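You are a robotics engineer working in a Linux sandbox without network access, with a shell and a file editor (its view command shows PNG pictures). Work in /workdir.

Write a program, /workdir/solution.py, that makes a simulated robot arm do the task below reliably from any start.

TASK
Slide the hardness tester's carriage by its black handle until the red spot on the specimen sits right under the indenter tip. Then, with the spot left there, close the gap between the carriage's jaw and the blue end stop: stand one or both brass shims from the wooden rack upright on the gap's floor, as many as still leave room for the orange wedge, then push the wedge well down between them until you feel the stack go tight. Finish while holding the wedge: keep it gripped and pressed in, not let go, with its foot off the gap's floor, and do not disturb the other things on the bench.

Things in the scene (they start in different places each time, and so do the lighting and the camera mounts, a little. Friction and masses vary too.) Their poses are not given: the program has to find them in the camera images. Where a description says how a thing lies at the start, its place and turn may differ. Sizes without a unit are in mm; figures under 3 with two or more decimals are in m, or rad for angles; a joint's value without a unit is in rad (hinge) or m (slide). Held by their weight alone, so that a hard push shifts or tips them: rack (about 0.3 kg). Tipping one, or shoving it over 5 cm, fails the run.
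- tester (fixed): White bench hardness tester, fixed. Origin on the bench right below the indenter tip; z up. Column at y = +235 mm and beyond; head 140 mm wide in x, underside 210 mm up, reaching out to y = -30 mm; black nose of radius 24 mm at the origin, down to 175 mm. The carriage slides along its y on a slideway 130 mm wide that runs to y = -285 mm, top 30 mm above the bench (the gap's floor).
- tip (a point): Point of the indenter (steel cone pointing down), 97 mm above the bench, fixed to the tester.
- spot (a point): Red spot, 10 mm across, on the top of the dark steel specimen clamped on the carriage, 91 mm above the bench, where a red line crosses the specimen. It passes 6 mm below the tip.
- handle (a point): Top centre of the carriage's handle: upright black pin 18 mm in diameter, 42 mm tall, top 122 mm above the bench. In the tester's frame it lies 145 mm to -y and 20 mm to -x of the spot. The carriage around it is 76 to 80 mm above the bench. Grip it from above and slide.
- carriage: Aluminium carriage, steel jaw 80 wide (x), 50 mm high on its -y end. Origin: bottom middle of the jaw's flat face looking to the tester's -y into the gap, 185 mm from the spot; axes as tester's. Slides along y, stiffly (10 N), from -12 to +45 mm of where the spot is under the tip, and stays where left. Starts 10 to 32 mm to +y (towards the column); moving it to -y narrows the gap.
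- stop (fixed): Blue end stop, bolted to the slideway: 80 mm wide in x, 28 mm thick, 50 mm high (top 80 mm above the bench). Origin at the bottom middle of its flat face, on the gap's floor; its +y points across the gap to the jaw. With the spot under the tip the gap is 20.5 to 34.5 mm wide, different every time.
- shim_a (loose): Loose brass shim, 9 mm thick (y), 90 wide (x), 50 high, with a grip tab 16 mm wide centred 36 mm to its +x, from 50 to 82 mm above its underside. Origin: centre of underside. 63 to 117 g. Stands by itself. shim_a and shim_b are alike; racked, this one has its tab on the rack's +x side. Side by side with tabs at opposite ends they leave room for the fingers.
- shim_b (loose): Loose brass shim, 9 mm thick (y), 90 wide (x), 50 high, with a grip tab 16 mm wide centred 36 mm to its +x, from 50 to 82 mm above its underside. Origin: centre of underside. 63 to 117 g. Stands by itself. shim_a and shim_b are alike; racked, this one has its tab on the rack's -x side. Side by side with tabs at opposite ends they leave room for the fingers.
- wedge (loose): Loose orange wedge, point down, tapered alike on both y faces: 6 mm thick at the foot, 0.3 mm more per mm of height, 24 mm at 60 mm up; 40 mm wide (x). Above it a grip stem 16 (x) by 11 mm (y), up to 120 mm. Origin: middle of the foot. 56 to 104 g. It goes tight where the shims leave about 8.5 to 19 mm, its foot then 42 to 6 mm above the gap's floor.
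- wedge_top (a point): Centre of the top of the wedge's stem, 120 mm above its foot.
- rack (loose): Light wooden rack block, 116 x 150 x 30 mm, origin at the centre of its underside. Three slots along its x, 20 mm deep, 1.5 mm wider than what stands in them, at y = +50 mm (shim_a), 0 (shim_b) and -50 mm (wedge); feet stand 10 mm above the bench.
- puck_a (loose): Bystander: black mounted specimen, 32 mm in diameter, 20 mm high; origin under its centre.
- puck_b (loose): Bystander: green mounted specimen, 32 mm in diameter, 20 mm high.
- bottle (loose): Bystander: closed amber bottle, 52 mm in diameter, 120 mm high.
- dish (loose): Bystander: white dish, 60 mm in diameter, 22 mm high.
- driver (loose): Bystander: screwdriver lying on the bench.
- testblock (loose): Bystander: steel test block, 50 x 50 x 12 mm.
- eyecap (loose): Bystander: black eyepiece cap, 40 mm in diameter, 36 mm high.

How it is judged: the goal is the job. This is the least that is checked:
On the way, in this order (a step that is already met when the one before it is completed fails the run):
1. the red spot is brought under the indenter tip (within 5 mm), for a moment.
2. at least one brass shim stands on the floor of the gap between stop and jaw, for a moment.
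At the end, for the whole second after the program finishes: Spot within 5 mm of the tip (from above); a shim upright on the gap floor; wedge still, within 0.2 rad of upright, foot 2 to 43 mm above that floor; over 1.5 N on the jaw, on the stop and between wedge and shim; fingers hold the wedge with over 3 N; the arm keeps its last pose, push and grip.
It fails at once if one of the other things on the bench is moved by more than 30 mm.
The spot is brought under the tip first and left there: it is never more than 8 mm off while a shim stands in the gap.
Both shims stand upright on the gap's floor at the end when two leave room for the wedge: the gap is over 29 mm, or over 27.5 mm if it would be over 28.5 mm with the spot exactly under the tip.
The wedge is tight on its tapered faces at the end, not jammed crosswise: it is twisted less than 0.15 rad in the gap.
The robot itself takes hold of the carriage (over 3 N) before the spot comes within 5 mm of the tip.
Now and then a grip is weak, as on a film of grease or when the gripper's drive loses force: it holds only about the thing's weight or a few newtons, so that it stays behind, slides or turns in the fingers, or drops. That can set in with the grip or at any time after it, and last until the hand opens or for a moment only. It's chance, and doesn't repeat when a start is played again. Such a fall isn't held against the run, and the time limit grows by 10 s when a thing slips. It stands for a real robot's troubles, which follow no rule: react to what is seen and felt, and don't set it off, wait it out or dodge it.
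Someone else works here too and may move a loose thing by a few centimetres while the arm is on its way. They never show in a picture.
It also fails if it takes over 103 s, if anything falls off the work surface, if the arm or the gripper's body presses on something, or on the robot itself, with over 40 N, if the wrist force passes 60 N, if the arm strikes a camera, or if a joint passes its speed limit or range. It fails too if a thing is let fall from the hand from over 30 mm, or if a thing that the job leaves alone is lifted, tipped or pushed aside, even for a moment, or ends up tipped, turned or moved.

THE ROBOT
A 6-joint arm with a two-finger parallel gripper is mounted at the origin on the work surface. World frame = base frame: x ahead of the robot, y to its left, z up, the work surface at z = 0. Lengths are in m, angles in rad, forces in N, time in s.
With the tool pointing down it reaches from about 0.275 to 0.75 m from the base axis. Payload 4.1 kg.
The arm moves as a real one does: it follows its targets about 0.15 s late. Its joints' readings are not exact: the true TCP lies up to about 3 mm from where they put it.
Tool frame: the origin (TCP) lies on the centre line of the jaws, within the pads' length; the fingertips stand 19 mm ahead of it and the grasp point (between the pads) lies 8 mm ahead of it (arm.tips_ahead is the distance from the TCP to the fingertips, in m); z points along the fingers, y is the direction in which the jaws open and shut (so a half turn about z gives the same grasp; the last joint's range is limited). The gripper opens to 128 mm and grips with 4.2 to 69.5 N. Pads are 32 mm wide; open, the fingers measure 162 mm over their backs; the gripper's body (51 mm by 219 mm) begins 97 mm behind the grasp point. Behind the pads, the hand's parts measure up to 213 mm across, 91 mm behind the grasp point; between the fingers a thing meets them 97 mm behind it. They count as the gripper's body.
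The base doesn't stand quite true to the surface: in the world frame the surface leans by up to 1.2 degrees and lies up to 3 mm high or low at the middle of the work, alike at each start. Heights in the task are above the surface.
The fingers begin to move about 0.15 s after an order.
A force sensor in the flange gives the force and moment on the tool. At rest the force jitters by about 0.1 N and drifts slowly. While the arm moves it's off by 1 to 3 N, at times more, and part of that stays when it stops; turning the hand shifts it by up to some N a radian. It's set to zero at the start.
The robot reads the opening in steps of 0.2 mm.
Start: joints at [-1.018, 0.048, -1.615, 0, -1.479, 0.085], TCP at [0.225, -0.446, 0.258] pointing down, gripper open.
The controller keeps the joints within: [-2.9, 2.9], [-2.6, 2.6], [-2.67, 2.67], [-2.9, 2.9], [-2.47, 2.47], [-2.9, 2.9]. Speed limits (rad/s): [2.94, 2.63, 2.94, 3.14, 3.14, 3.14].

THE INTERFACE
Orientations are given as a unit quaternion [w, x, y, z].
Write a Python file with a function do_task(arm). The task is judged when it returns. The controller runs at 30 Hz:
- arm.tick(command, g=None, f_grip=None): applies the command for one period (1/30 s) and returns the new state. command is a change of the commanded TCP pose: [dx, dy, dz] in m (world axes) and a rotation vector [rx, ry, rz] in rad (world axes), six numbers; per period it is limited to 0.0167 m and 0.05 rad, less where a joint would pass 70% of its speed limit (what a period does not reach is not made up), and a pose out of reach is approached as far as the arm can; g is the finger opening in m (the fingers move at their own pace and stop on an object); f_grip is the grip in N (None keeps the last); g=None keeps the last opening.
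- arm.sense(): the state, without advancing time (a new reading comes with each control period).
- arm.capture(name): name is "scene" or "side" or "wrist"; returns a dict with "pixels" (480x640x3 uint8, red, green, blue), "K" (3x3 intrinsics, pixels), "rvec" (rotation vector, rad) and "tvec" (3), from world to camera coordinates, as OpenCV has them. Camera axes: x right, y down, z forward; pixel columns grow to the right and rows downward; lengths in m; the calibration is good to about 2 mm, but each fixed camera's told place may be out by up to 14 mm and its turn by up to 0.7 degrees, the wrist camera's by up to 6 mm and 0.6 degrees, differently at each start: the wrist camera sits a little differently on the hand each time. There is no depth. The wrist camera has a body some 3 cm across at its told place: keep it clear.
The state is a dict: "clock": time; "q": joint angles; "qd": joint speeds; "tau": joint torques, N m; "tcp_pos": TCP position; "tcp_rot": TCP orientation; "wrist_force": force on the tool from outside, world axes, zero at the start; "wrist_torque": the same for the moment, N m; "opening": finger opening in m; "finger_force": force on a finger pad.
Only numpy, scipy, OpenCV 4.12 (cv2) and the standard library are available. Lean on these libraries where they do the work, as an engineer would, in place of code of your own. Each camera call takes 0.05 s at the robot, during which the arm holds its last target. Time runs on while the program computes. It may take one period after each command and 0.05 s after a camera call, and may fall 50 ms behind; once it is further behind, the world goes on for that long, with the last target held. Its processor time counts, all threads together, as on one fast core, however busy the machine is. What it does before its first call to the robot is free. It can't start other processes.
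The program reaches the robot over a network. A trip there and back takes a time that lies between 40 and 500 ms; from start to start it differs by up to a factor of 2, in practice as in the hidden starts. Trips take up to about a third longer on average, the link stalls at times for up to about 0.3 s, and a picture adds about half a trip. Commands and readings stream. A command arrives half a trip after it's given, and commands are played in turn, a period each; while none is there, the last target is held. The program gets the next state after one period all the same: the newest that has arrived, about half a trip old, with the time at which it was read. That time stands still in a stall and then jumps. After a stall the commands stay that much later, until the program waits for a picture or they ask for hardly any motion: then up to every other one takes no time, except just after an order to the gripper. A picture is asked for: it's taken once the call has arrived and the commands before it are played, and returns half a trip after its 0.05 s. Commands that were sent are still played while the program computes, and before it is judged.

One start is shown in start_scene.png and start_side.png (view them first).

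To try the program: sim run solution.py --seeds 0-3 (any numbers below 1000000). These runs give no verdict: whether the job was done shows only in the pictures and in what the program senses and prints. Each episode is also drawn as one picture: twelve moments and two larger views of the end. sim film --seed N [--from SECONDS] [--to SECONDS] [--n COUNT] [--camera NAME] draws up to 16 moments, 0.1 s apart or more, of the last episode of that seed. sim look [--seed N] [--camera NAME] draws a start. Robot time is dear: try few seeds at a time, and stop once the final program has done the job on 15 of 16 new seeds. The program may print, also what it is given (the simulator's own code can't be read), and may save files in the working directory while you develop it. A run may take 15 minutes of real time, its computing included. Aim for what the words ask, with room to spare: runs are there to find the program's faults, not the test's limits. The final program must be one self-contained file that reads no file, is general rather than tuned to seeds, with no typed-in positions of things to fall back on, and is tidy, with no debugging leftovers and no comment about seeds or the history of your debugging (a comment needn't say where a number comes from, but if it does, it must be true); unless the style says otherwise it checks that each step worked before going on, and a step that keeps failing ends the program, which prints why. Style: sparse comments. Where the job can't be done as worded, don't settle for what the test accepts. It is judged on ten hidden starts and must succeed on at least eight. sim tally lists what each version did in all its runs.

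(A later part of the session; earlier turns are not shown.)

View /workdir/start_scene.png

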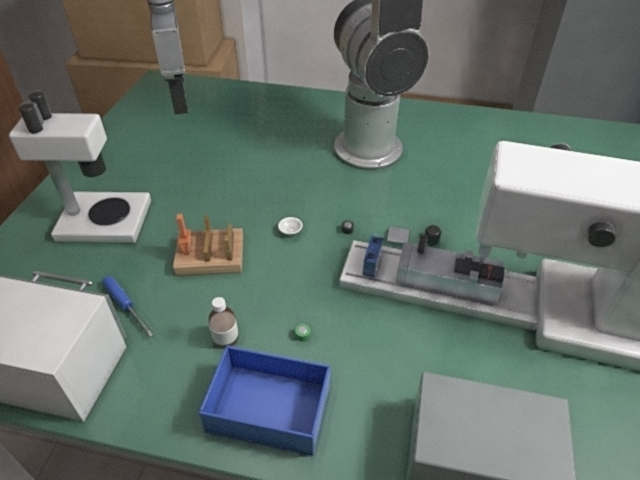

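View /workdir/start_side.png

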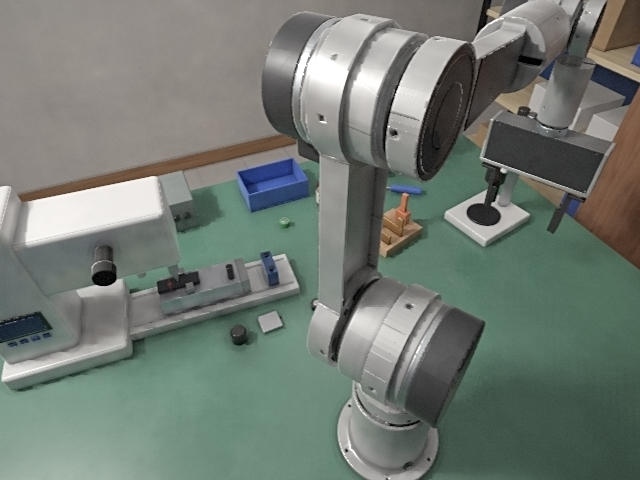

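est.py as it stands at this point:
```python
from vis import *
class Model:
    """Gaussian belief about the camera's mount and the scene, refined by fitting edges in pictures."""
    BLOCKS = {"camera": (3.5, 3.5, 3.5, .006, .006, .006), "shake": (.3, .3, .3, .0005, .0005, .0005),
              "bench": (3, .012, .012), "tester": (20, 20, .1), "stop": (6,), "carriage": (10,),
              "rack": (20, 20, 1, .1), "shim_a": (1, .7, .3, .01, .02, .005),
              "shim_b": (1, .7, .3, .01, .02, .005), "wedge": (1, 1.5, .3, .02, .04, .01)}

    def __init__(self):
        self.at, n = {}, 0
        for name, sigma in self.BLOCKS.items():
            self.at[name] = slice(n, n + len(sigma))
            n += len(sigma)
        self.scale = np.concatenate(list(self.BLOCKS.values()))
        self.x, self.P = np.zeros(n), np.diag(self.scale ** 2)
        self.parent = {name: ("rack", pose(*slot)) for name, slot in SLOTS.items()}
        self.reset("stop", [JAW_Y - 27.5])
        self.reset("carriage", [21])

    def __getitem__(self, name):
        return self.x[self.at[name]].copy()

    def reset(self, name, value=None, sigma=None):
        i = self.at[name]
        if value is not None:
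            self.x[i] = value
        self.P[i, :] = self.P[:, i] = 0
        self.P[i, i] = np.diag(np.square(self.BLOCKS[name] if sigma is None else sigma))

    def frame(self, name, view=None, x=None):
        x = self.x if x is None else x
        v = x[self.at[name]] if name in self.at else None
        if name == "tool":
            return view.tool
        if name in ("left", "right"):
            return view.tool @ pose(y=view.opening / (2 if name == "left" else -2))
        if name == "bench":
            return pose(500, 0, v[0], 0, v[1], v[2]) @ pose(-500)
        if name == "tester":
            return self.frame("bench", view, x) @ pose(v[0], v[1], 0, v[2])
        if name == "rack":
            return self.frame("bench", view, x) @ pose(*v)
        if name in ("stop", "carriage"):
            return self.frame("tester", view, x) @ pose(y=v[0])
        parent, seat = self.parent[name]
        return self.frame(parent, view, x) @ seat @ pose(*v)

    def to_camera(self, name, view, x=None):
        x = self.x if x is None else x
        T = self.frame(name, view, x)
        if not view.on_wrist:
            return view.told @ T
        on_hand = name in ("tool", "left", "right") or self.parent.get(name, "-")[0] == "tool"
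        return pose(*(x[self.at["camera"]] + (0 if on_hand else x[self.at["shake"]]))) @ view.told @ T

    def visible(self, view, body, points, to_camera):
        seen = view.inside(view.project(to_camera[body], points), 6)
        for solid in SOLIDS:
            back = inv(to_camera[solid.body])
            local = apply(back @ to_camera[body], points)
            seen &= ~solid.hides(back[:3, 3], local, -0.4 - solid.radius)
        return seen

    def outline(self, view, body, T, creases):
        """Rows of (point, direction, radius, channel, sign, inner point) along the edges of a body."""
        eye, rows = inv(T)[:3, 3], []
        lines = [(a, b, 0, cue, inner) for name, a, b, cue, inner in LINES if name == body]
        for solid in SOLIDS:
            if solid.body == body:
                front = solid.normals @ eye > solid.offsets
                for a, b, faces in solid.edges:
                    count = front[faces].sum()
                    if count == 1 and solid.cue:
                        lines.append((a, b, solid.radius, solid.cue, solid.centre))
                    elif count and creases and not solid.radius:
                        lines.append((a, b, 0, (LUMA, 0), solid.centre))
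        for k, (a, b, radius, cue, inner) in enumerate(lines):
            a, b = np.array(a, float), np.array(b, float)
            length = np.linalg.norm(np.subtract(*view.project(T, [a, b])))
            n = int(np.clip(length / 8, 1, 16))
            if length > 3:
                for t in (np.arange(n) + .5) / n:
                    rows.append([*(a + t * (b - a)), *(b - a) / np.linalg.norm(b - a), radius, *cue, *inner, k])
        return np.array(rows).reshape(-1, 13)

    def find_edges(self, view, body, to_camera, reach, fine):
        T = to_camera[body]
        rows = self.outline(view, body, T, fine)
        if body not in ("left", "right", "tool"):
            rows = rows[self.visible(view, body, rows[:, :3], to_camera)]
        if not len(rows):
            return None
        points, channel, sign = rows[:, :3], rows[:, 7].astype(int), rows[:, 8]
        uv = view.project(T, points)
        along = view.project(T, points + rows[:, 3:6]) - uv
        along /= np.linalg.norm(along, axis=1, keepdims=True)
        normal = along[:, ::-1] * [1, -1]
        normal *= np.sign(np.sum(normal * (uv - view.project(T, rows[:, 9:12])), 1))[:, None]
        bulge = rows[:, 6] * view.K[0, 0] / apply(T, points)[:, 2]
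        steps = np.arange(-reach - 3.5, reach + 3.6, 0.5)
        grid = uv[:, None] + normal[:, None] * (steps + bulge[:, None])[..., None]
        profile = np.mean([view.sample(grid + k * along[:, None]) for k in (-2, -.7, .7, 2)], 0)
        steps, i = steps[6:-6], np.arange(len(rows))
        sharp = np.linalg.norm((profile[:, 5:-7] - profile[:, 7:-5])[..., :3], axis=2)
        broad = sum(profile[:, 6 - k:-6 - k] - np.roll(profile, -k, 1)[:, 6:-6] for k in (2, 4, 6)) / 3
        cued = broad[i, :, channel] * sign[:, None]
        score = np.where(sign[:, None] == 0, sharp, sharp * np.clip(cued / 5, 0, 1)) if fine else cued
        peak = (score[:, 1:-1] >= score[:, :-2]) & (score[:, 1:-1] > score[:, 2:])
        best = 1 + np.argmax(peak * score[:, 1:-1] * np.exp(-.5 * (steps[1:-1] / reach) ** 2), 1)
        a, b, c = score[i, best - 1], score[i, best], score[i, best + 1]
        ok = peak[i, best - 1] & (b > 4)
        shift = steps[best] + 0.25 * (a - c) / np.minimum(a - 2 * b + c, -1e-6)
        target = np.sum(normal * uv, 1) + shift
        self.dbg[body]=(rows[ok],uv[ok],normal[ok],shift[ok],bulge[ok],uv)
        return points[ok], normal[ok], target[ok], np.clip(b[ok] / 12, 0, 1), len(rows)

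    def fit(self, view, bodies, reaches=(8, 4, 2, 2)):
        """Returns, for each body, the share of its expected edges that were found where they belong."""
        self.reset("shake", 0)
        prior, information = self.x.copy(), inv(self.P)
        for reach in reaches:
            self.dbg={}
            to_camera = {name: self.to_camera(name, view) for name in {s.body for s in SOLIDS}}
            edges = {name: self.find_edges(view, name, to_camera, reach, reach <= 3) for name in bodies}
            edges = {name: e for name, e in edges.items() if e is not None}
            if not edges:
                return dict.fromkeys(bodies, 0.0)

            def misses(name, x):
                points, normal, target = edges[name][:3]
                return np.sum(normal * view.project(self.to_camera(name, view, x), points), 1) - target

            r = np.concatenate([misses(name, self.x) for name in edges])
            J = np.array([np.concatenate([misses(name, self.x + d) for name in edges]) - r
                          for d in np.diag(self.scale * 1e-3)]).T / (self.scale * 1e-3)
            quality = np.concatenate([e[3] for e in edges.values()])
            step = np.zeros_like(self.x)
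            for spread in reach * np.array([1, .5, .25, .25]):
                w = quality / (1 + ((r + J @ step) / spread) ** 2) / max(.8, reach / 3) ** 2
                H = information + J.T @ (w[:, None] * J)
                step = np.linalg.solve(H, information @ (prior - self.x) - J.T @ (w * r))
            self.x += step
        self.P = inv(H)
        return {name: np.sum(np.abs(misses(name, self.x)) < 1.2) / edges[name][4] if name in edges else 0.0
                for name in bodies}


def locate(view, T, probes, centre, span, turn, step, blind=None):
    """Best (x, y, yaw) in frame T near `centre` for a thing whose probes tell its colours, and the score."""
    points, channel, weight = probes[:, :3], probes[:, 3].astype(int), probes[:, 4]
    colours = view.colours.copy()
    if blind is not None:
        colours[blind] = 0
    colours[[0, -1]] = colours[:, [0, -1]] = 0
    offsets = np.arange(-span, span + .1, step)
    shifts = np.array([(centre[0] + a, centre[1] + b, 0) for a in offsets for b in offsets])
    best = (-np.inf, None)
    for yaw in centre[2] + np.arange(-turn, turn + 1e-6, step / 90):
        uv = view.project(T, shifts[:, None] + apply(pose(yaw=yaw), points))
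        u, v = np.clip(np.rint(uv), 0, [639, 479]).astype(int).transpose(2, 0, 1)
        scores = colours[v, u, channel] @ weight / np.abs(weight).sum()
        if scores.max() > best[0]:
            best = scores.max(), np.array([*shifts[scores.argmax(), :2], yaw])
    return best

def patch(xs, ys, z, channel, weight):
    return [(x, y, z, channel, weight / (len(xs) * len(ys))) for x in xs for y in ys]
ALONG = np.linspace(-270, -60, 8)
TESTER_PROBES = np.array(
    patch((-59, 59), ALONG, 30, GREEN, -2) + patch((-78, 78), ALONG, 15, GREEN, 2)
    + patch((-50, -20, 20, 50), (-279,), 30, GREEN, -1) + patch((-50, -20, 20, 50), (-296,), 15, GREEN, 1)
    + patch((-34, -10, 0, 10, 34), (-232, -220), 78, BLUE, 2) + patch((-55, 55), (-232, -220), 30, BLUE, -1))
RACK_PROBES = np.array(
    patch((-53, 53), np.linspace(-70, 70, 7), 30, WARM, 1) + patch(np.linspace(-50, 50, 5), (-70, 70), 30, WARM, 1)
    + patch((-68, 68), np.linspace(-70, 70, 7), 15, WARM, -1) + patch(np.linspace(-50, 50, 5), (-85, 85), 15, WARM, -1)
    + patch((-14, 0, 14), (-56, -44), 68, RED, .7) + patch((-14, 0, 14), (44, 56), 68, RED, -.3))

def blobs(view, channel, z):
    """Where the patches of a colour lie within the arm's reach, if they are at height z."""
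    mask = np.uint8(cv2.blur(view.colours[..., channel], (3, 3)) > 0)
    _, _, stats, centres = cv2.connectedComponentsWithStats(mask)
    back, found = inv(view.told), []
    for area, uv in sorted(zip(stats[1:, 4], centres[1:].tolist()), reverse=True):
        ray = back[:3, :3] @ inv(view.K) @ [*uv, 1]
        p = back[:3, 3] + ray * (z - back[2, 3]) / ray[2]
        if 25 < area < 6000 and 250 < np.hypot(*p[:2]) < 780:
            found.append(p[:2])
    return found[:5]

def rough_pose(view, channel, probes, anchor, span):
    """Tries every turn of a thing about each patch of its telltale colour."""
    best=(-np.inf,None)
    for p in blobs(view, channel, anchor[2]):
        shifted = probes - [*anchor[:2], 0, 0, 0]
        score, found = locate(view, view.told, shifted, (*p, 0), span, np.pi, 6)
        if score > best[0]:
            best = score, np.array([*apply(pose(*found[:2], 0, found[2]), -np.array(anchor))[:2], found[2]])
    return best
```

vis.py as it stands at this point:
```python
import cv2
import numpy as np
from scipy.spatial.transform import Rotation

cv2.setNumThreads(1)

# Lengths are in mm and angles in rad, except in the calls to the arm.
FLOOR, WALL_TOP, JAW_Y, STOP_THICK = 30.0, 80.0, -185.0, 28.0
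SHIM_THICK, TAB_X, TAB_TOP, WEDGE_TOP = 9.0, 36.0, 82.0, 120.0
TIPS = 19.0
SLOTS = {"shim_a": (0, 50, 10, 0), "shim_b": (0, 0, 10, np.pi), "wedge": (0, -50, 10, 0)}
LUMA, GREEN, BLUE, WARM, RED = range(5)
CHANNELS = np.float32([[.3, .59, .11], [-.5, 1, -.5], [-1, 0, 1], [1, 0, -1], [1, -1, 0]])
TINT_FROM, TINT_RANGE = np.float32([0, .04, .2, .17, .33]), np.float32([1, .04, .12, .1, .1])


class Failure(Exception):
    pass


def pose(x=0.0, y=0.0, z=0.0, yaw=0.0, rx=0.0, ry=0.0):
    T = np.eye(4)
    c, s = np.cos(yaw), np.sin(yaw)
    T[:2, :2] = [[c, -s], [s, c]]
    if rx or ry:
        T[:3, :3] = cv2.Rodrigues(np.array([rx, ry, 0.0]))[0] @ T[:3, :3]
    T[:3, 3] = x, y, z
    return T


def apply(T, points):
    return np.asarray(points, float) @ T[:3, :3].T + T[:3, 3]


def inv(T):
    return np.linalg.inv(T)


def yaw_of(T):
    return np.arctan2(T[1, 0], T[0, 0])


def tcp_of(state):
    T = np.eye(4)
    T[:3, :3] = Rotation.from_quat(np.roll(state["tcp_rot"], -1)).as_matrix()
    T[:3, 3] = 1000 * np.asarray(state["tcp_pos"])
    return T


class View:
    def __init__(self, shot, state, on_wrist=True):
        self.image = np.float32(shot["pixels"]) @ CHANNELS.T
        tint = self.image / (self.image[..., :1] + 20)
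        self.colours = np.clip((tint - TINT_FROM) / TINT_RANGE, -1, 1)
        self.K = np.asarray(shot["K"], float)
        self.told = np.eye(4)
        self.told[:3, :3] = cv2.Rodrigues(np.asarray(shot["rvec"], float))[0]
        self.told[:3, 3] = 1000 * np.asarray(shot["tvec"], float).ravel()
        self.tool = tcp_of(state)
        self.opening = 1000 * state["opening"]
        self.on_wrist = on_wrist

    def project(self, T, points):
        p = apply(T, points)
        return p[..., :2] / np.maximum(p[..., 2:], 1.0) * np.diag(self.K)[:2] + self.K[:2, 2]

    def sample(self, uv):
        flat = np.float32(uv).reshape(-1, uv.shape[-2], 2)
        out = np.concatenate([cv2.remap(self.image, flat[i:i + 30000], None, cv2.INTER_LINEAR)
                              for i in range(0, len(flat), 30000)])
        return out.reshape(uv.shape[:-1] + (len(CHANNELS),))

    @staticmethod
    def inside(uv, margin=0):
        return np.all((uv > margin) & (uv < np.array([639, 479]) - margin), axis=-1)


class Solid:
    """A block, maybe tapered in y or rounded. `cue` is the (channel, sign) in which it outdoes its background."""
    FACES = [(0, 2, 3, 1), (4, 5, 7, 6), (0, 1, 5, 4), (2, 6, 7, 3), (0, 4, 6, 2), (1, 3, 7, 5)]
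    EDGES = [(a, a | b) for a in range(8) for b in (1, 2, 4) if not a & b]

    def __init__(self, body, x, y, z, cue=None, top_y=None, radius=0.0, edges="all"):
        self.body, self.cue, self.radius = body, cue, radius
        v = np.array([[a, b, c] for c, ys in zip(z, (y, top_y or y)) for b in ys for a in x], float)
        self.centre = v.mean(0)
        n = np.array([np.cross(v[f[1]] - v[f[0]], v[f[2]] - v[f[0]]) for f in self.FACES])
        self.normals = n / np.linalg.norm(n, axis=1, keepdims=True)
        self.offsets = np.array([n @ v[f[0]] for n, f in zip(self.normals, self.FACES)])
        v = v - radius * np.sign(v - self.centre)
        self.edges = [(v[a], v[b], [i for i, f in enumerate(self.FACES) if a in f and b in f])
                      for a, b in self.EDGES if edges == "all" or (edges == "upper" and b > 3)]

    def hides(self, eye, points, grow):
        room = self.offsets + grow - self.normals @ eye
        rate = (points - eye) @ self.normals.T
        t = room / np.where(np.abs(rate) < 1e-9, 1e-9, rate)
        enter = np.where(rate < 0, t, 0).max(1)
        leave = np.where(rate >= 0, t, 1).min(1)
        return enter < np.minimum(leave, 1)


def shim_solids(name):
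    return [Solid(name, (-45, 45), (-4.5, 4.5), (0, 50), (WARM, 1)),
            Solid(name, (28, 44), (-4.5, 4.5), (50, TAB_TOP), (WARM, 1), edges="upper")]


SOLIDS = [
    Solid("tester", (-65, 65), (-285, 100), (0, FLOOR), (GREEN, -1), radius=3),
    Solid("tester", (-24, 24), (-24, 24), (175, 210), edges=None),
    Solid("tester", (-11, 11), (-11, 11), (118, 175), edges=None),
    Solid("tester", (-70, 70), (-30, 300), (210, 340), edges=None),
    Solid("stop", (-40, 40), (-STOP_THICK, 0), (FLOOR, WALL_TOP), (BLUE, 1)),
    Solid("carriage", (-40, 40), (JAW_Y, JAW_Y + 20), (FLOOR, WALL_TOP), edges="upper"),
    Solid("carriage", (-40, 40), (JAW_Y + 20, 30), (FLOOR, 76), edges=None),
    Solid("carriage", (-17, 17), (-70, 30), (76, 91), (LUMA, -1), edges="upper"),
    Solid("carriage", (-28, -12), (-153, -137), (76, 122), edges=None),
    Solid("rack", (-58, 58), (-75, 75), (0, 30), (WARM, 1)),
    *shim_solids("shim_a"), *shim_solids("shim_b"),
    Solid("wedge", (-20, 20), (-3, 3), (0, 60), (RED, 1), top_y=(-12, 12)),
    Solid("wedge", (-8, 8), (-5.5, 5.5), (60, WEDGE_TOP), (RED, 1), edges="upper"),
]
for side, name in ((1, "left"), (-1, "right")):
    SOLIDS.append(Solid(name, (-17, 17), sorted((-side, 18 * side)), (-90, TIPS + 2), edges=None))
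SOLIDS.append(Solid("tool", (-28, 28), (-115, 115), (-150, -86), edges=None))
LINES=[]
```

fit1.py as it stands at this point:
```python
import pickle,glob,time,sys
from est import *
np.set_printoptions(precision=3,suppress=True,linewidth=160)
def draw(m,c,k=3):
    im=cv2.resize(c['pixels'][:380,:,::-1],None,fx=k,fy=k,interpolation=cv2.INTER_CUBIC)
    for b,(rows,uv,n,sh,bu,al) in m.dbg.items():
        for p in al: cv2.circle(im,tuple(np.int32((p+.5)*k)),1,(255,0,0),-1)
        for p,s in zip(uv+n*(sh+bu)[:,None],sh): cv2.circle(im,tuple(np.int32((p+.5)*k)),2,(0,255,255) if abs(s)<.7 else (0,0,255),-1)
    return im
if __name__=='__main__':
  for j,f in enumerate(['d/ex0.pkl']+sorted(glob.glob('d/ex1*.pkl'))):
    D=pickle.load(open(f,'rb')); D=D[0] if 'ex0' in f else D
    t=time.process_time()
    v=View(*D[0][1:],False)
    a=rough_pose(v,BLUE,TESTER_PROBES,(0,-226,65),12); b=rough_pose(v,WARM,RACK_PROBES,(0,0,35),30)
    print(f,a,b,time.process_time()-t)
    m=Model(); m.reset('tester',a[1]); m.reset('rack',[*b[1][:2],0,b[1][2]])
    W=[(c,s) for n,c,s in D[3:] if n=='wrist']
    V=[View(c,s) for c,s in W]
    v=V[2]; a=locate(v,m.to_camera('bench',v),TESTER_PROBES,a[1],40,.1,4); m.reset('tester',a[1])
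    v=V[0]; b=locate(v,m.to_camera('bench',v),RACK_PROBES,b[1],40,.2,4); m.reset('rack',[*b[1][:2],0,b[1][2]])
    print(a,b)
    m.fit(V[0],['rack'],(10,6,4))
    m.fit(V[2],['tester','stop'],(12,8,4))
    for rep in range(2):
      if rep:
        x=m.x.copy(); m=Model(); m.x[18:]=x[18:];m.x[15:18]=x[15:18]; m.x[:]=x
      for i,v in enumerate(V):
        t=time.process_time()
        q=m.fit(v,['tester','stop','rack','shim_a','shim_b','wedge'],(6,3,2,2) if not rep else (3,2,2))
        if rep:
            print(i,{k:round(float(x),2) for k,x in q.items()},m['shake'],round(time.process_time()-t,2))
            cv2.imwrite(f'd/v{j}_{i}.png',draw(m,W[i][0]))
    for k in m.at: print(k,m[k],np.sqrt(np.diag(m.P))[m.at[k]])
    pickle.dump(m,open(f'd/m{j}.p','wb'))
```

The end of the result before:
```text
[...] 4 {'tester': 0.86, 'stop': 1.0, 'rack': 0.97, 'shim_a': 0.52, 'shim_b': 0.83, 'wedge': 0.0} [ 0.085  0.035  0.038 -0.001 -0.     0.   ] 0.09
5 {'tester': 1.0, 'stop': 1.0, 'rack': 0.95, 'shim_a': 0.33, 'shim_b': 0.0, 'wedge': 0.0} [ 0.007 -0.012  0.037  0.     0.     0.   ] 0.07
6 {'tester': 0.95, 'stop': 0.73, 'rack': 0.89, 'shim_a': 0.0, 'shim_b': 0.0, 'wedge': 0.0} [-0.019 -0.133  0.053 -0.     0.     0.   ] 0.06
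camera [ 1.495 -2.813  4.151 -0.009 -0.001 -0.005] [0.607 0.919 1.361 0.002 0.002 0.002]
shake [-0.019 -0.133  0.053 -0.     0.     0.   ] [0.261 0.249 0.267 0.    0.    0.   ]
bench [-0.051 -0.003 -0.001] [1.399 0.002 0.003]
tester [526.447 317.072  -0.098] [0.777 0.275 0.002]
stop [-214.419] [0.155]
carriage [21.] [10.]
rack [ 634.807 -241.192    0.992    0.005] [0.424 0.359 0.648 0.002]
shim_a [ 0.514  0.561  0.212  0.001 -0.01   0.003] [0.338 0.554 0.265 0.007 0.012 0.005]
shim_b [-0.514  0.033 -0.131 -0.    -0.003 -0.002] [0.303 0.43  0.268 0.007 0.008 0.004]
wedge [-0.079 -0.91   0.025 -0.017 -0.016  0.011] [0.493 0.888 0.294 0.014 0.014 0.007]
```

```bash
cd /workdir; python3 - <<'E'
s=open('est.py').read()
s=s.replace('"bench": (3,','"lens":(.02,.05,.02),"bench": (3,')
s=s.replace('''        T = self.frame(name, view, x)
''','''        T = self.frame(name, view, x)
        view.lens=x[self.at['lens']]*view.on_wrist
''')
open('est.py','w').write(s)
s=open('vis.py').read()
s=s.replace("        return p[..., :2] / np.maximum(p[..., 2:], 1.0) * np","""        p = p[..., :2] / np.maximum(p[..., 2:], 1.0)
        r2 = np.minimum(np.sum(p * p, -1, keepdims=True), 1.5)
        return p * (1 + self.lens[0] + self.lens[1] * r2+self.lens[2]*r2*r2) * np""").replace("        self.K =","        self.lens=[0,0,0]\n        self.K =")
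open('vis.py','w').write(s)
E
python3 fit1.py | grep -E "^(camera|lens|bench|tester|stop|[0-9])"; python3 -c "
from est import *
import pickle,glob
R=[]
for f in ['d/ex0.pkl']+sorted(glob.glob('d/ex1*.pkl')):
    D=pickle.load(open(f,'rb')); D=D[0] if 'ex0' in f else D
    v=View(*D[0][1:],False); R.append(np.hstack([D[0][1]['pixels'][130:400,:,::-1],np.uint8(127+127*v.colours[130:400,:,[2,1,3]])]))
cv2.imwrite('m.png',np.vstack(R))"
```

View /workdir/m.png

```text
0 {'tester': 1.0, 'stop': 1.0, 'rack': 1.0, 'shim_a': 0.94, 'shim_b': 1.0, 'wedge': 0.95} [-0.001 -0.001  0.005  0.     0.     0.   ] 0.14
1 {'tester': 0.65, 'stop': 0.91, 'rack': 1.0, 'shim_a': 0.88, 'shim_b': 0.94, 'wedge': 0.86} [ 0.073  0.032 -0.017 -0.    -0.     0.   ] 0.11
2 {'tester': 0.88, 'stop': 1.0, 'rack': 1.0, 'shim_a': 0.89, 'shim_b': 0.89, 'wedge': 0.82} [ 0.486  0.122  0.08  -0.    -0.     0.001] 0.15
3 {'tester': 0.95, 'stop': 0.93, 'rack': 1.0, 'shim_a': 0.86, 'shim_b': 0.95, 'wedge': 0.0} [ 0.345  0.08  -0.108 -0.    -0.     0.   ] 0.14
4 {'tester': 0.42, 'stop': 0.22, 'rack': 0.53, 'shim_a': 0.0, 'shim_b': 0.0, 'wedge': 0.0} [ 0.004 -0.003  0.014 -0.    -0.     0.   ] 0.09
camera [ 1.417 -2.246  0.756 -0.007 -0.003 -0.014] [0.739 1.158 2.381 0.002 0.003 0.002]
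lens [ 0.009  0.007 -0.01 ] [0.004 0.006 0.007]
bench [-0.482 -0.014  0.005] [2.359 0.003 0.003]
tester [444.611 243.467  -0.112] [0.603 0.367 0.002]
stop [-206.774] [0.211]
0 {'tester': 0.96, 'stop': 1.0, 'rack': 1.0, 'shim_a': 0.93, 'shim_b': 0.86, 'wedge': 0.86} [-0.     0.     0.001  0.     0.     0.   ] 0.11
1 {'tester': 1.0, 'stop': 1.0, 'rack': 1.0, 'shim_a': 0.87, 'shim_b': 0.54, 'wedge': 0.79} [ 0.09   0.081 -0.149 -0.    -0.    -0.   ] 0.11
2 {'tester': 1.0, 'stop': 0.91, 'rack': 0.95, 'shim_a': 0.87, 'shim_b': 0.79, 'wedge': 0.86} [ 0.36   0.132  0.072 -0.    -0.     0.   ] 0.21
3 {'tester': 0.94, 'stop': 0.93, 'rack': 0.98, 'shim_a': 0.86, 'shim_b': 0.81, 'wedge': 0.0} [ 0.26   0.071 -0.172  0.    -0.     0.   ] 0.14
4 {'tester': 0.58, 'stop': 0.77, 'rack': 0.99, 'shim_a': 0.88, 'shim_b': 0.86, 'wedge': 0.89} [ 0.143  0.029 -0.027 -0.    -0.     0.   ] 0.16
5 {'tester': 0.86, 'stop': 1.0, 'rack': 0.98, 'shim_a': 0.12, 'shim_b': 0.0, 'wedge': 0.0} [ 0.043 -0.049  0.016  0.     0.     0.   ] 0.1
6 {'tester': 0.86, 'stop': 0.95, 'rack': 0.95, 'shim_a': 0.0, 'shim_b': 0.0, 'wedge': 0.0} [ 0.038 -0.167  0.082  0.     0.     0.   ] 0.08
camera [-2.773  1.223  0.686 -0.006 -0.004 -0.005] [0.574 0.859 1.528 0.002 0.002 0.001]
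lens [ 0.005  0.002 -0.003] [0.003 0.004 0.004]
bench [-0.307 -0.009  0.002] [1.422 0.002 0.003]
tester [419.574 304.066   0.111] [0.737 0.33  0.002]
stop [-213.451] [0.163]
0 {'tester': 0.96, 'stop': 0.94, 'rack': 0.96, 'shim_a': 0.95, 'shim_b': 0.87, 'wedge': 0.92} [ 0.001 -0.     0.002  0.    -0.     0.   ] 0.12
1 {'tester': 1.0, 'stop': 1.0, 'rack': 1.0, 'shim_a': 0.79, 'shim_b': 0.73, 'wedge': 0.91} [ 0.094  0.05  -0.184  0.    -0.    -0.   ] 0.12
2 {'tester': 1.0, 'stop': 0.94, 'rack': 1.0, 'shim_a': 0.85, 'shim_b': 0.95, 'wedge': 0.93} [ 0.275  0.047  0.121 -0.    -0.     0.   ] 0.12
3 {'tester': 1.0, 'stop': 0.91, 'rack': 1.0, 'shim_a': 0.88, 'shim_b': 0.92, 'wedge': 0.75} [ 0.241  0.088 -0.164 -0.    -0.     0.   ] 0.11
4 {'tester': 0.9, 'stop': 0.85, 'rack': 0.83, 'shim_a': 0.8, 'shim_b': 0.9, 'wedge': 0.81} [ 0.066 -0.025 -0.026 -0.001 -0.     0.   ] 0.2
5 {'tester': 0.79, 'stop': 1.0, 'rack': 0.86, 'shim_a': 0.64, 'shim_b': 0.0, 'wedge': 0.0} [ 0.035 -0.05   0.027 -0.     0.     0.   ] 0.11
6 {'tester': 0.75, 'stop': 1.0, 'rack': 0.9, 'shim_a': 0.5, 'shim_b': 0.0, 'wedge': 0.0} [ 0.025 -0.086  0.03  -0.     0.     0.   ] 0.09
camera [ 1.225  0.234 -0.109 -0.004 -0.006 -0.009] [0.598 0.863 1.552 0.002 0.002 0.002]
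lens [ 0.008  0.003 -0.001] [0.003 0.004 0.004]
bench [-0.503 -0.009 -0.001] [1.394 0.002 0.003]
tester [420.327 334.868   0.024] [0.811 0.364 0.002]
stop [-213.224] [0.175]
0 {'tester': 0.84, 'stop': 0.98, 'rack': 1.0, 'shim_a': 0.0, 'shim_b': 0.0, 'wedge': 0.0} [-0.001 -0.001  0.006  0.     0.     0.   ] 0.07
1 {'tester': 1.0, 'stop': 1.0, 'rack': 0.98, 'shim_a': 0.87, 'shim_b': 0.65, 'wedge': 1.0} [ 0.072  0.068 -0.122 -0.    -0.     0.   ] 0.11
2 {'tester': 0.97, 'stop': 1.0, 'rack': 1.0, 'shim_a': 0.58, 'shim_b': 0.8, 'wedge': 0.85} [ 0.174  0.041  0.139 -0.    -0.     0.   ] 0.12
3 {'tester': 1.0, 'stop': 1.0, 'rack': 0.98, 'shim_a': 0.69, 'shim_b': 0.69, 'wedge': 0.0} [ 0.132  0.016 -0.179  0.     0.     0.   ] 0.1
4 {'tester': 0.82, 'stop': 1.0, 'rack': 0.97, 'shim_a': 0.52, 'shim_b': 0.76, 'wedge': 0.0} [ 0.097  0.108 -0.001 -0.    -0.     0.   ] 0.12
5 {'tester': 1.0, 'stop': 1.0, 'rack': 0.98, 'shim_a': 0.0, 'shim_b': 0.0, 'wedge': 0.0} [ 0.047 -0.066  0.075 -0.     0.     0.   ] 0.09
6 {'tester': 0.95, 'stop': 0.92, 'rack': 0.89, 'shim_a': 0.0, 'shim_b': 0.0, 'wedge': 0.0} [ 0.008 -0.115  0.033 -0.     0.     0.   ] 0.07
camera [ 1.058 -4.142  7.718 -0.008 -0.006 -0.004] [0.631 0.962 1.63  0.002 0.002 0.002]
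lens [ 0.012  0.012 -0.009] [0.004 0.005 0.004]
bench [-0.68  -0.002 -0.002] [1.42  0.002 0.003]
tester [526.184 316.764  -0.097] [0.788 0.287 0.002]
stop [-214.195] [0.152]
```

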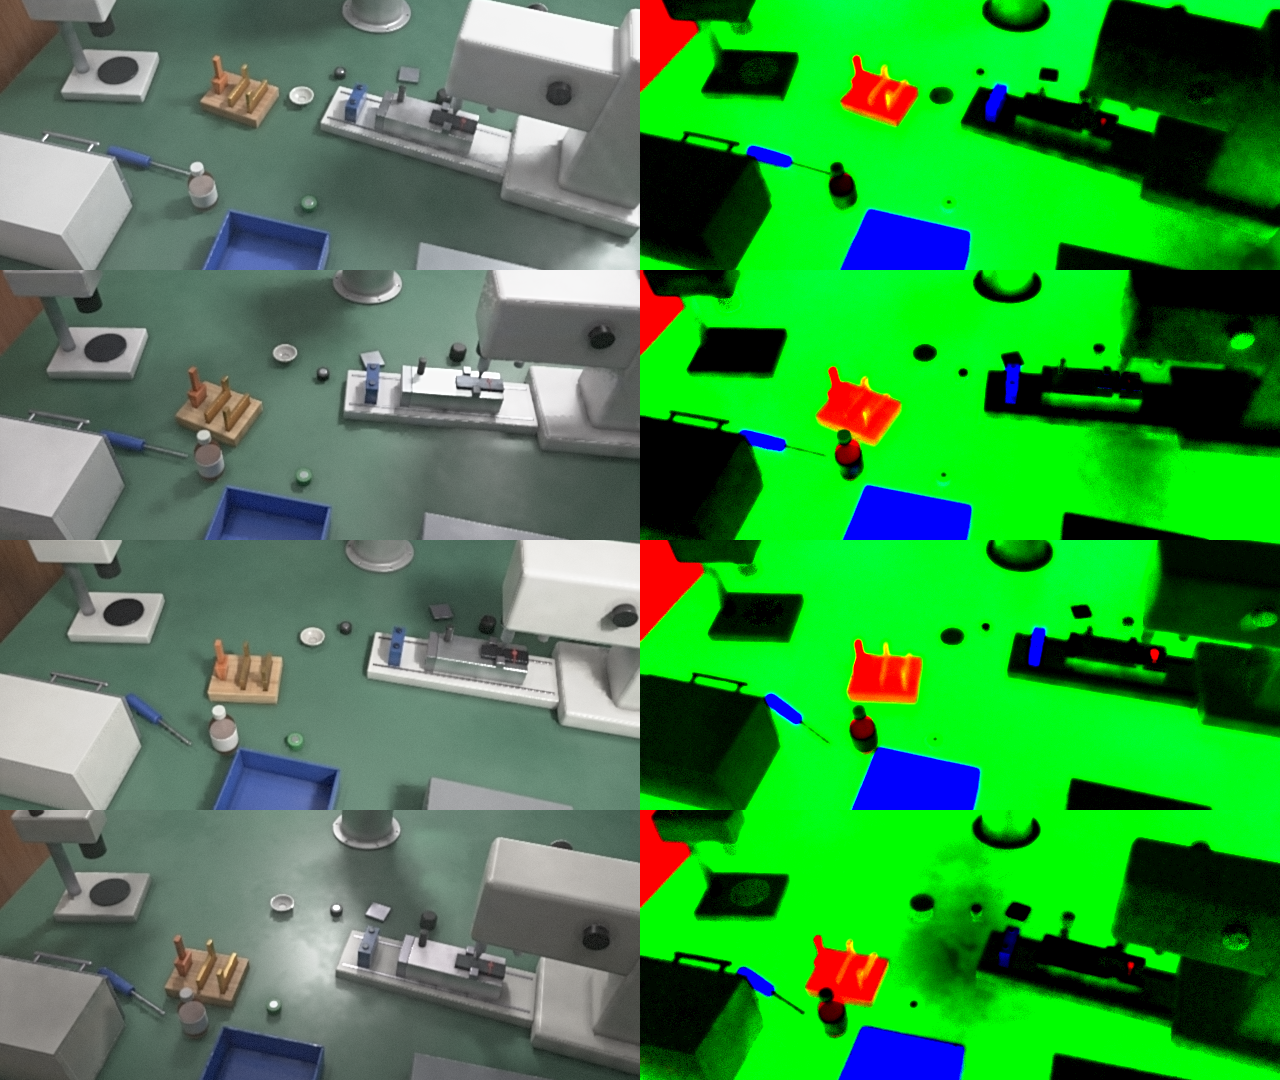

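```bash
cd /workdir; cat > pad.py <<'E'
import pickle,glob,vis,est
from est import *
from scipy.optimize import least_squares
from fit1 import draw
np.set_printoptions(precision=3,suppress=True,linewidth=160)
def lines(p):
    w,wl,d,zt,wf,yb=p; L=[]
    for s,n in((1,'left'),(-1,'right')):
        for a,b,inn in [((w,1,zt),(w,7,zt),(0,4,zt)),((wl-1,d/wl,zt),(1,d-d/wl,zt),(6,12,zt)),((-1,d-d/wl,zt),(1-wl,d/wl,zt),(-6,12,zt)),((-w,0,zt-2),(-w,0,zt-30),(-w,8,zt)),((wf,yb,zt-4),(wf,yb,zt-45),(wf,5,zt-20))]:
            m=np.array([1,s,1]);L.append((n,a*m,b*m,(LUMA,-1),inn*m))
    return L
p=np.array([14,11.5,6,19,15,15.])
data=[]
for j,f in enumerate(['d/ex0.pkl']+sorted(glob.glob('d/ex1*.pkl'))):
    D=pickle.load(open(f,'rb')); D=D[0] if 'ex0' in f else D
    m=pickle.load(open(f'd/m{j}.p','rb'))
    W=[(c,s) for n,c,s in D[2:] if n=='wrist']
    V=[View(c,s) for c,s in W]
    mount=np.median([inv(v.tool)@inv(v.told) for v in V],0)
    for v in V: v.tool=inv(mount@v.told)
    data.append([m,V,W,m.x.copy(),m.P.copy()])
print(mount)
idx=np.r_[0:6,12:15]
for it,reach in enumerate((7,5,3,2,2)):
    LINES[:]=lines(p); obs=[]
    for j,(m,V,W,x0,P0) in enumerate(data):
        for v in V:
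            m.dbg={}
            for b in('left','right'):
                e=m.find_edges(v,b,{b:m.to_camera(b,v)},reach,reach<=3); rows=m.dbg[b][0]
                k=rows[:,12].astype(int)+(5 if b=='right' else 0)
                A=np.array([LINES[i][1] for i in k]);B=np.array([LINES[i][2] for i in k])
                t=np.linalg.norm(rows[:,:3]-A,axis=1)/np.linalg.norm(B-A,axis=1)
                obs.append((j,v,b,k,t,e[1],e[2]))
        if it==4: cv2.imwrite(f'd/p{j}.png',draw(m,W[-1][0],4)[900:,600:2000])
    def res(z):
        L=lines(z[:6]);A=np.array([l[1] for l in L]);B=np.array([l[2] for l in L]);r=[]
        for j,d in enumerate(data):
            d[0].x[idx]=z[6+9*j:15+9*j]
            r.append(np.linalg.cholesky(inv(d[4][np.ix_(idx,idx)])).T@(d[0].x[idx]-d[3][idx]))
        for j,v,b,k,t,n,tg in obs:
            e=np.sum(n*v.project(data[j][0].to_camera(b,v),A[k]+t[:,None]*(B-A)[k]),1)-tg
            r.append(np.sign(e)*np.sqrt(np.log1p(e*e*4))*.4)
        return np.concatenate(r)
    z=least_squares(res,np.r_[p,np.concatenate([d[0].x[idx] for d in data])],x_scale='jac',max_nfev=15).x
    r=res(z);p=z[:6];print(p,np.median(np.abs(r))/.8,np.sum(r[:36]**2))
for d in data: print(d[3][idx],'\n',d[0].x[idx],'\n')
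cv2.imwrite('m.png',np.vstack([cv2.imread(f'd/p{j}.png') for j in range(3)]))
E
python3 pad.py
```

View /workdir/m.png

```text
[[  -0.      -0.973   -0.231   72.094]
 [   1.      -0.       0.     -14.298]
 [  -0.      -0.231    0.973 -174.166]
 [   0.       0.       0.       1.   ]]
[14.642 10.591  5.823 17.029 15.249 16.358] 0.26344782190303667 17.891797222869915
[14.627 10.484  5.832 17.033 15.314 16.393] 0.25144757996580835 17.369795778065296
[14.648 10.484  5.892 17.017 15.305 16.423] 0.20093751933224172 14.669495933257599
[14.644 10.511  5.894 17.047 15.3   16.417] 0.18697670945893344 14.798661650855303
[14.637 10.547  5.89  17.063 15.298 16.42 ] 0.19792915869785851 14.824480484012794
[ 1.417 -2.246  0.756 -0.007 -0.003 -0.014  0.009  0.007 -0.01 ] 
 [ 1.771 -2.309  0.296 -0.007 -0.003 -0.015  0.009  0.007 -0.01 ] 

[-2.773  1.223  0.686 -0.006 -0.004 -0.005  0.005  0.002 -0.003] 
 [-3.164  1.548  1.271 -0.004 -0.003 -0.005  0.005  0.003 -0.004] 

[ 1.225  0.234 -0.109 -0.004 -0.006 -0.009  0.008  0.003 -0.001] 
 [ 2.096 -2.079 -0.304 -0.004 -0.011 -0.011  0.008  0.002 -0.001] 

[ 1.058 -4.142  7.718 -0.008 -0.006 -0.004  0.012  0.012 -0.009] 
 [ 0.554 -3.926  7.512 -0.006 -0.006 -0.003  0.012  0.013 -0.01 ]
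```

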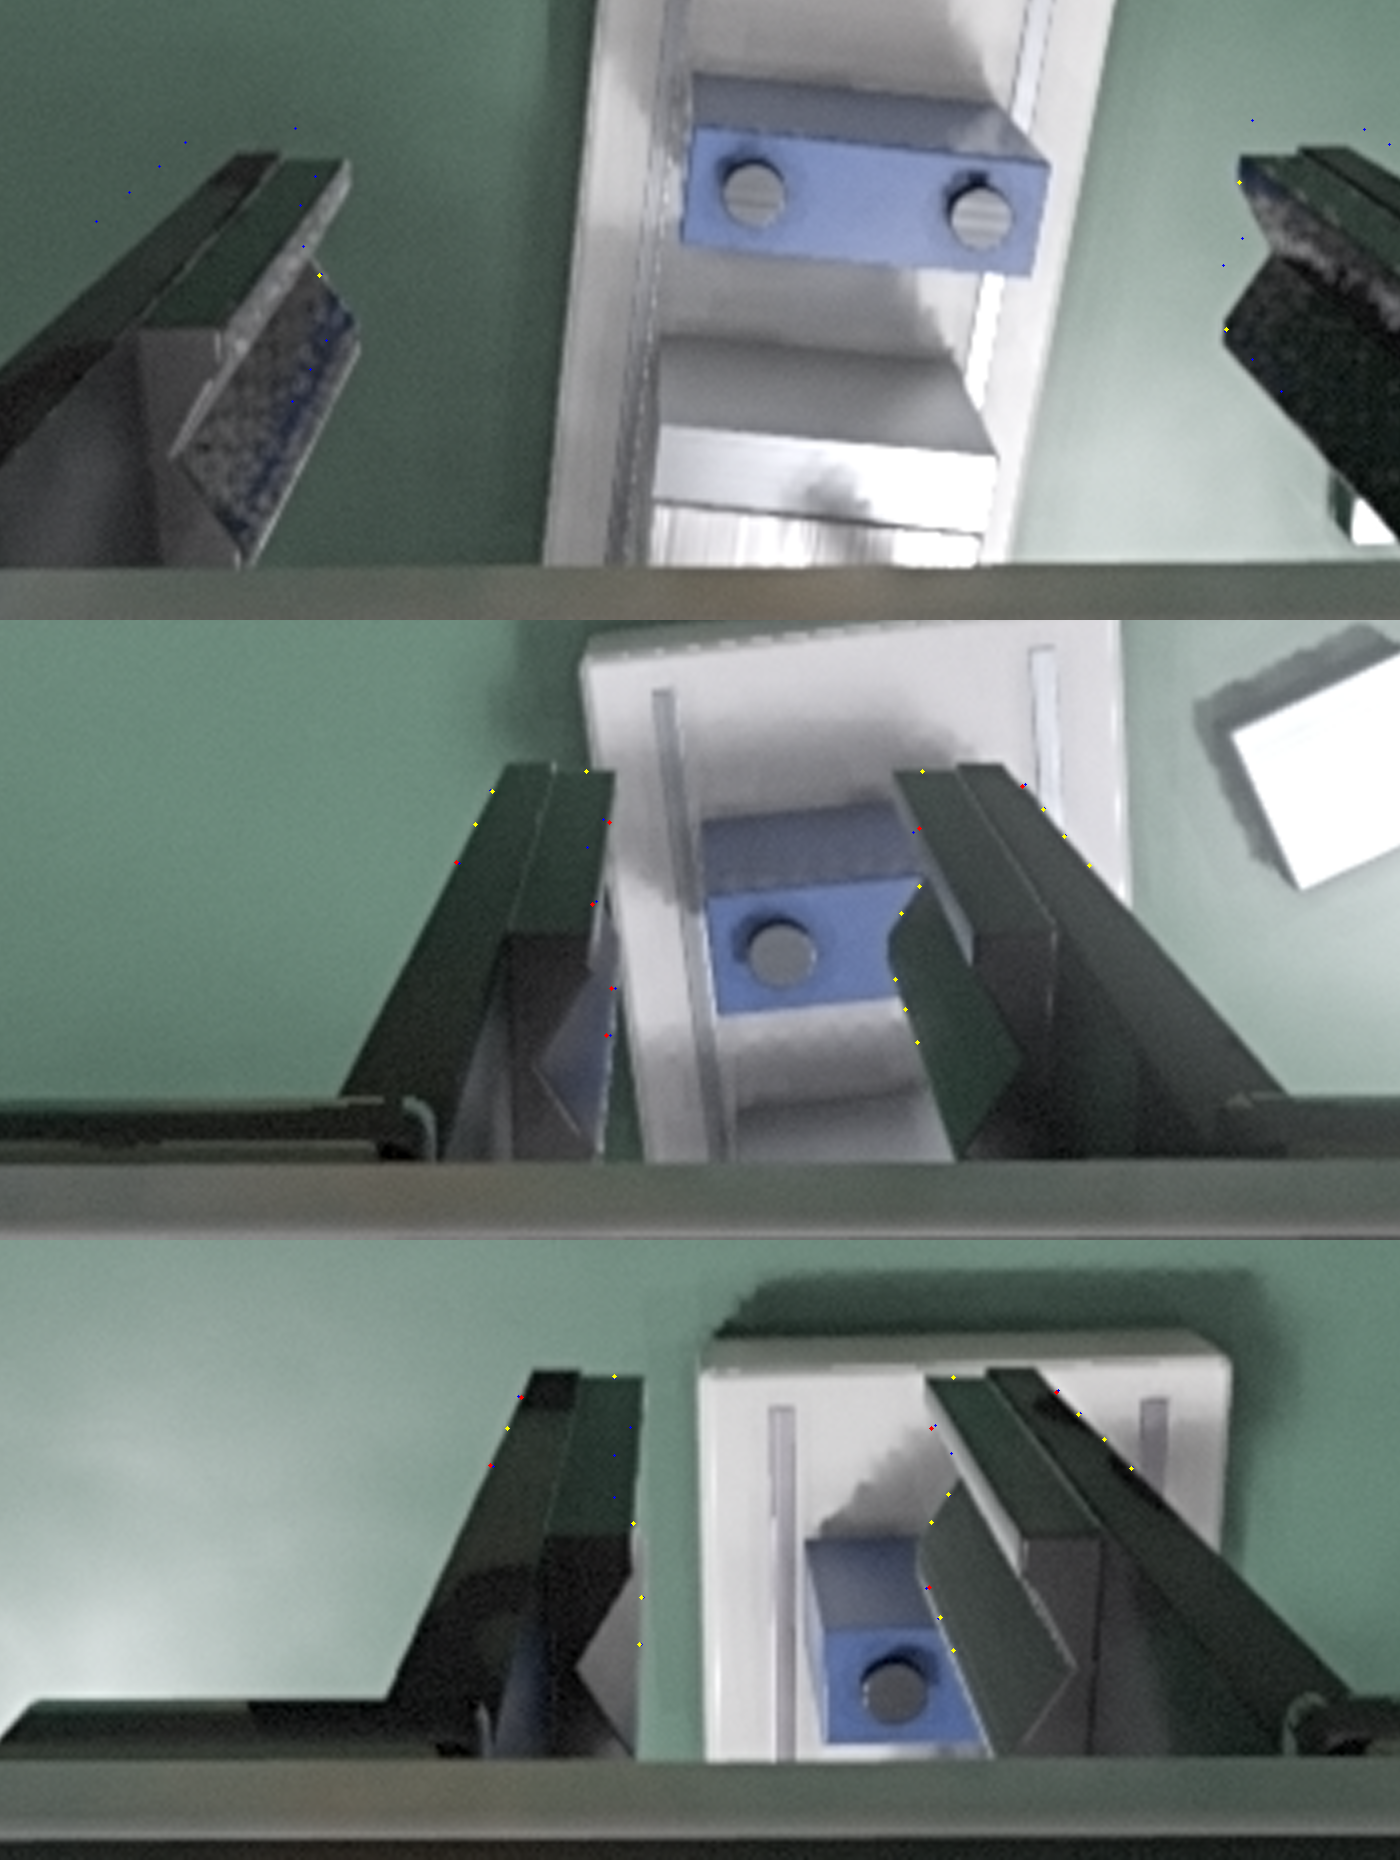

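```bash
cd /workdir; cat > bp.py <<'E'
import pickle,glob
from est import *
np.set_printoptions(precision=1,suppress=True,linewidth=160)
D=pickle.load(open('d/ex0.pkl','rb'))[0]; m=pickle.load(open('d/m0.p','rb'))
def bp(v,uv,z):
    B=inv(m.to_camera('tester',v)); r=B[:3,:3]@((inv(v.K)@[*uv,1])/[1.01,1.01,1]); return B[:3,3]+r*(z-B[2,3])/r[2]
m.x[m.at['shake']]=0
v=View(*D[5][1:])
for n,p,z in [('spec',(78,271),91),('spec',(503,311),91),('spec',(503,450),91),('specbot',(527,314),76),('red',(203,280),91),('red',(208,345),91),('jaw',(926,282),80),('jaw',(1005,288),80),('jaw',(985,598),80),('jaw',(910,592),80),('jawfoot',(1033,275),30),('handle',(773,550),122),('tip',(290,388),97),('clamp',(288,210),91),('clamp',(347,215),91),('clamp',(345,298),91),('clamp',(360,460),91),('clamp',(420,542),91),('rail',(1441,292),30),('rail',(1439,310),30),('rail',(1401,600),30),('rail',(1399,619),30),('car',(113,195),76),('bolt',(1240,376),86)]:
    print(n,bp(v,((p[0]+.5)/4-.5,(p[1]+.5)/4-.5+110),z))
E
python3 bp.py
```

```text
spec [20.6 50.9 91. ]
spec [ 22.  -48.1  91. ]
spec [-11.6 -47.6  91. ]
specbot [ 19.8 -45.9  76. ]
red [21.7 21.9 91. ]
red [ 6.4 21.6 91. ]
jaw [  38.6 -144.5   80. ]
jaw [  39.2 -163.7   80. ]
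jaw [ -39.7 -163.7   80. ]
jaw [ -40.2 -144.5   80. ]
jawfoot [  39.3 -161.9   30. ]
handle [ -20.5 -123.8  122. ]
tip [-0.7 -1.3 97. ]
clamp [40.1  1.2 91. ]
clamp [ 40.5 -12.3  91. ]
clamp [ 21.1 -11.1  91. ]
clamp [-17.8 -13.2  91. ]
clamp [-36.9 -27.1  91. ]
rail [  46.9 -275.3   30. ]
rail [  41.9 -275.5   30. ]
rail [ -43.  -275.6   30. ]
rail [ -48.8 -275.7   30. ]
car [37.8 53.5 76. ]
bolt [  24.8 -222.8   86. ]
```

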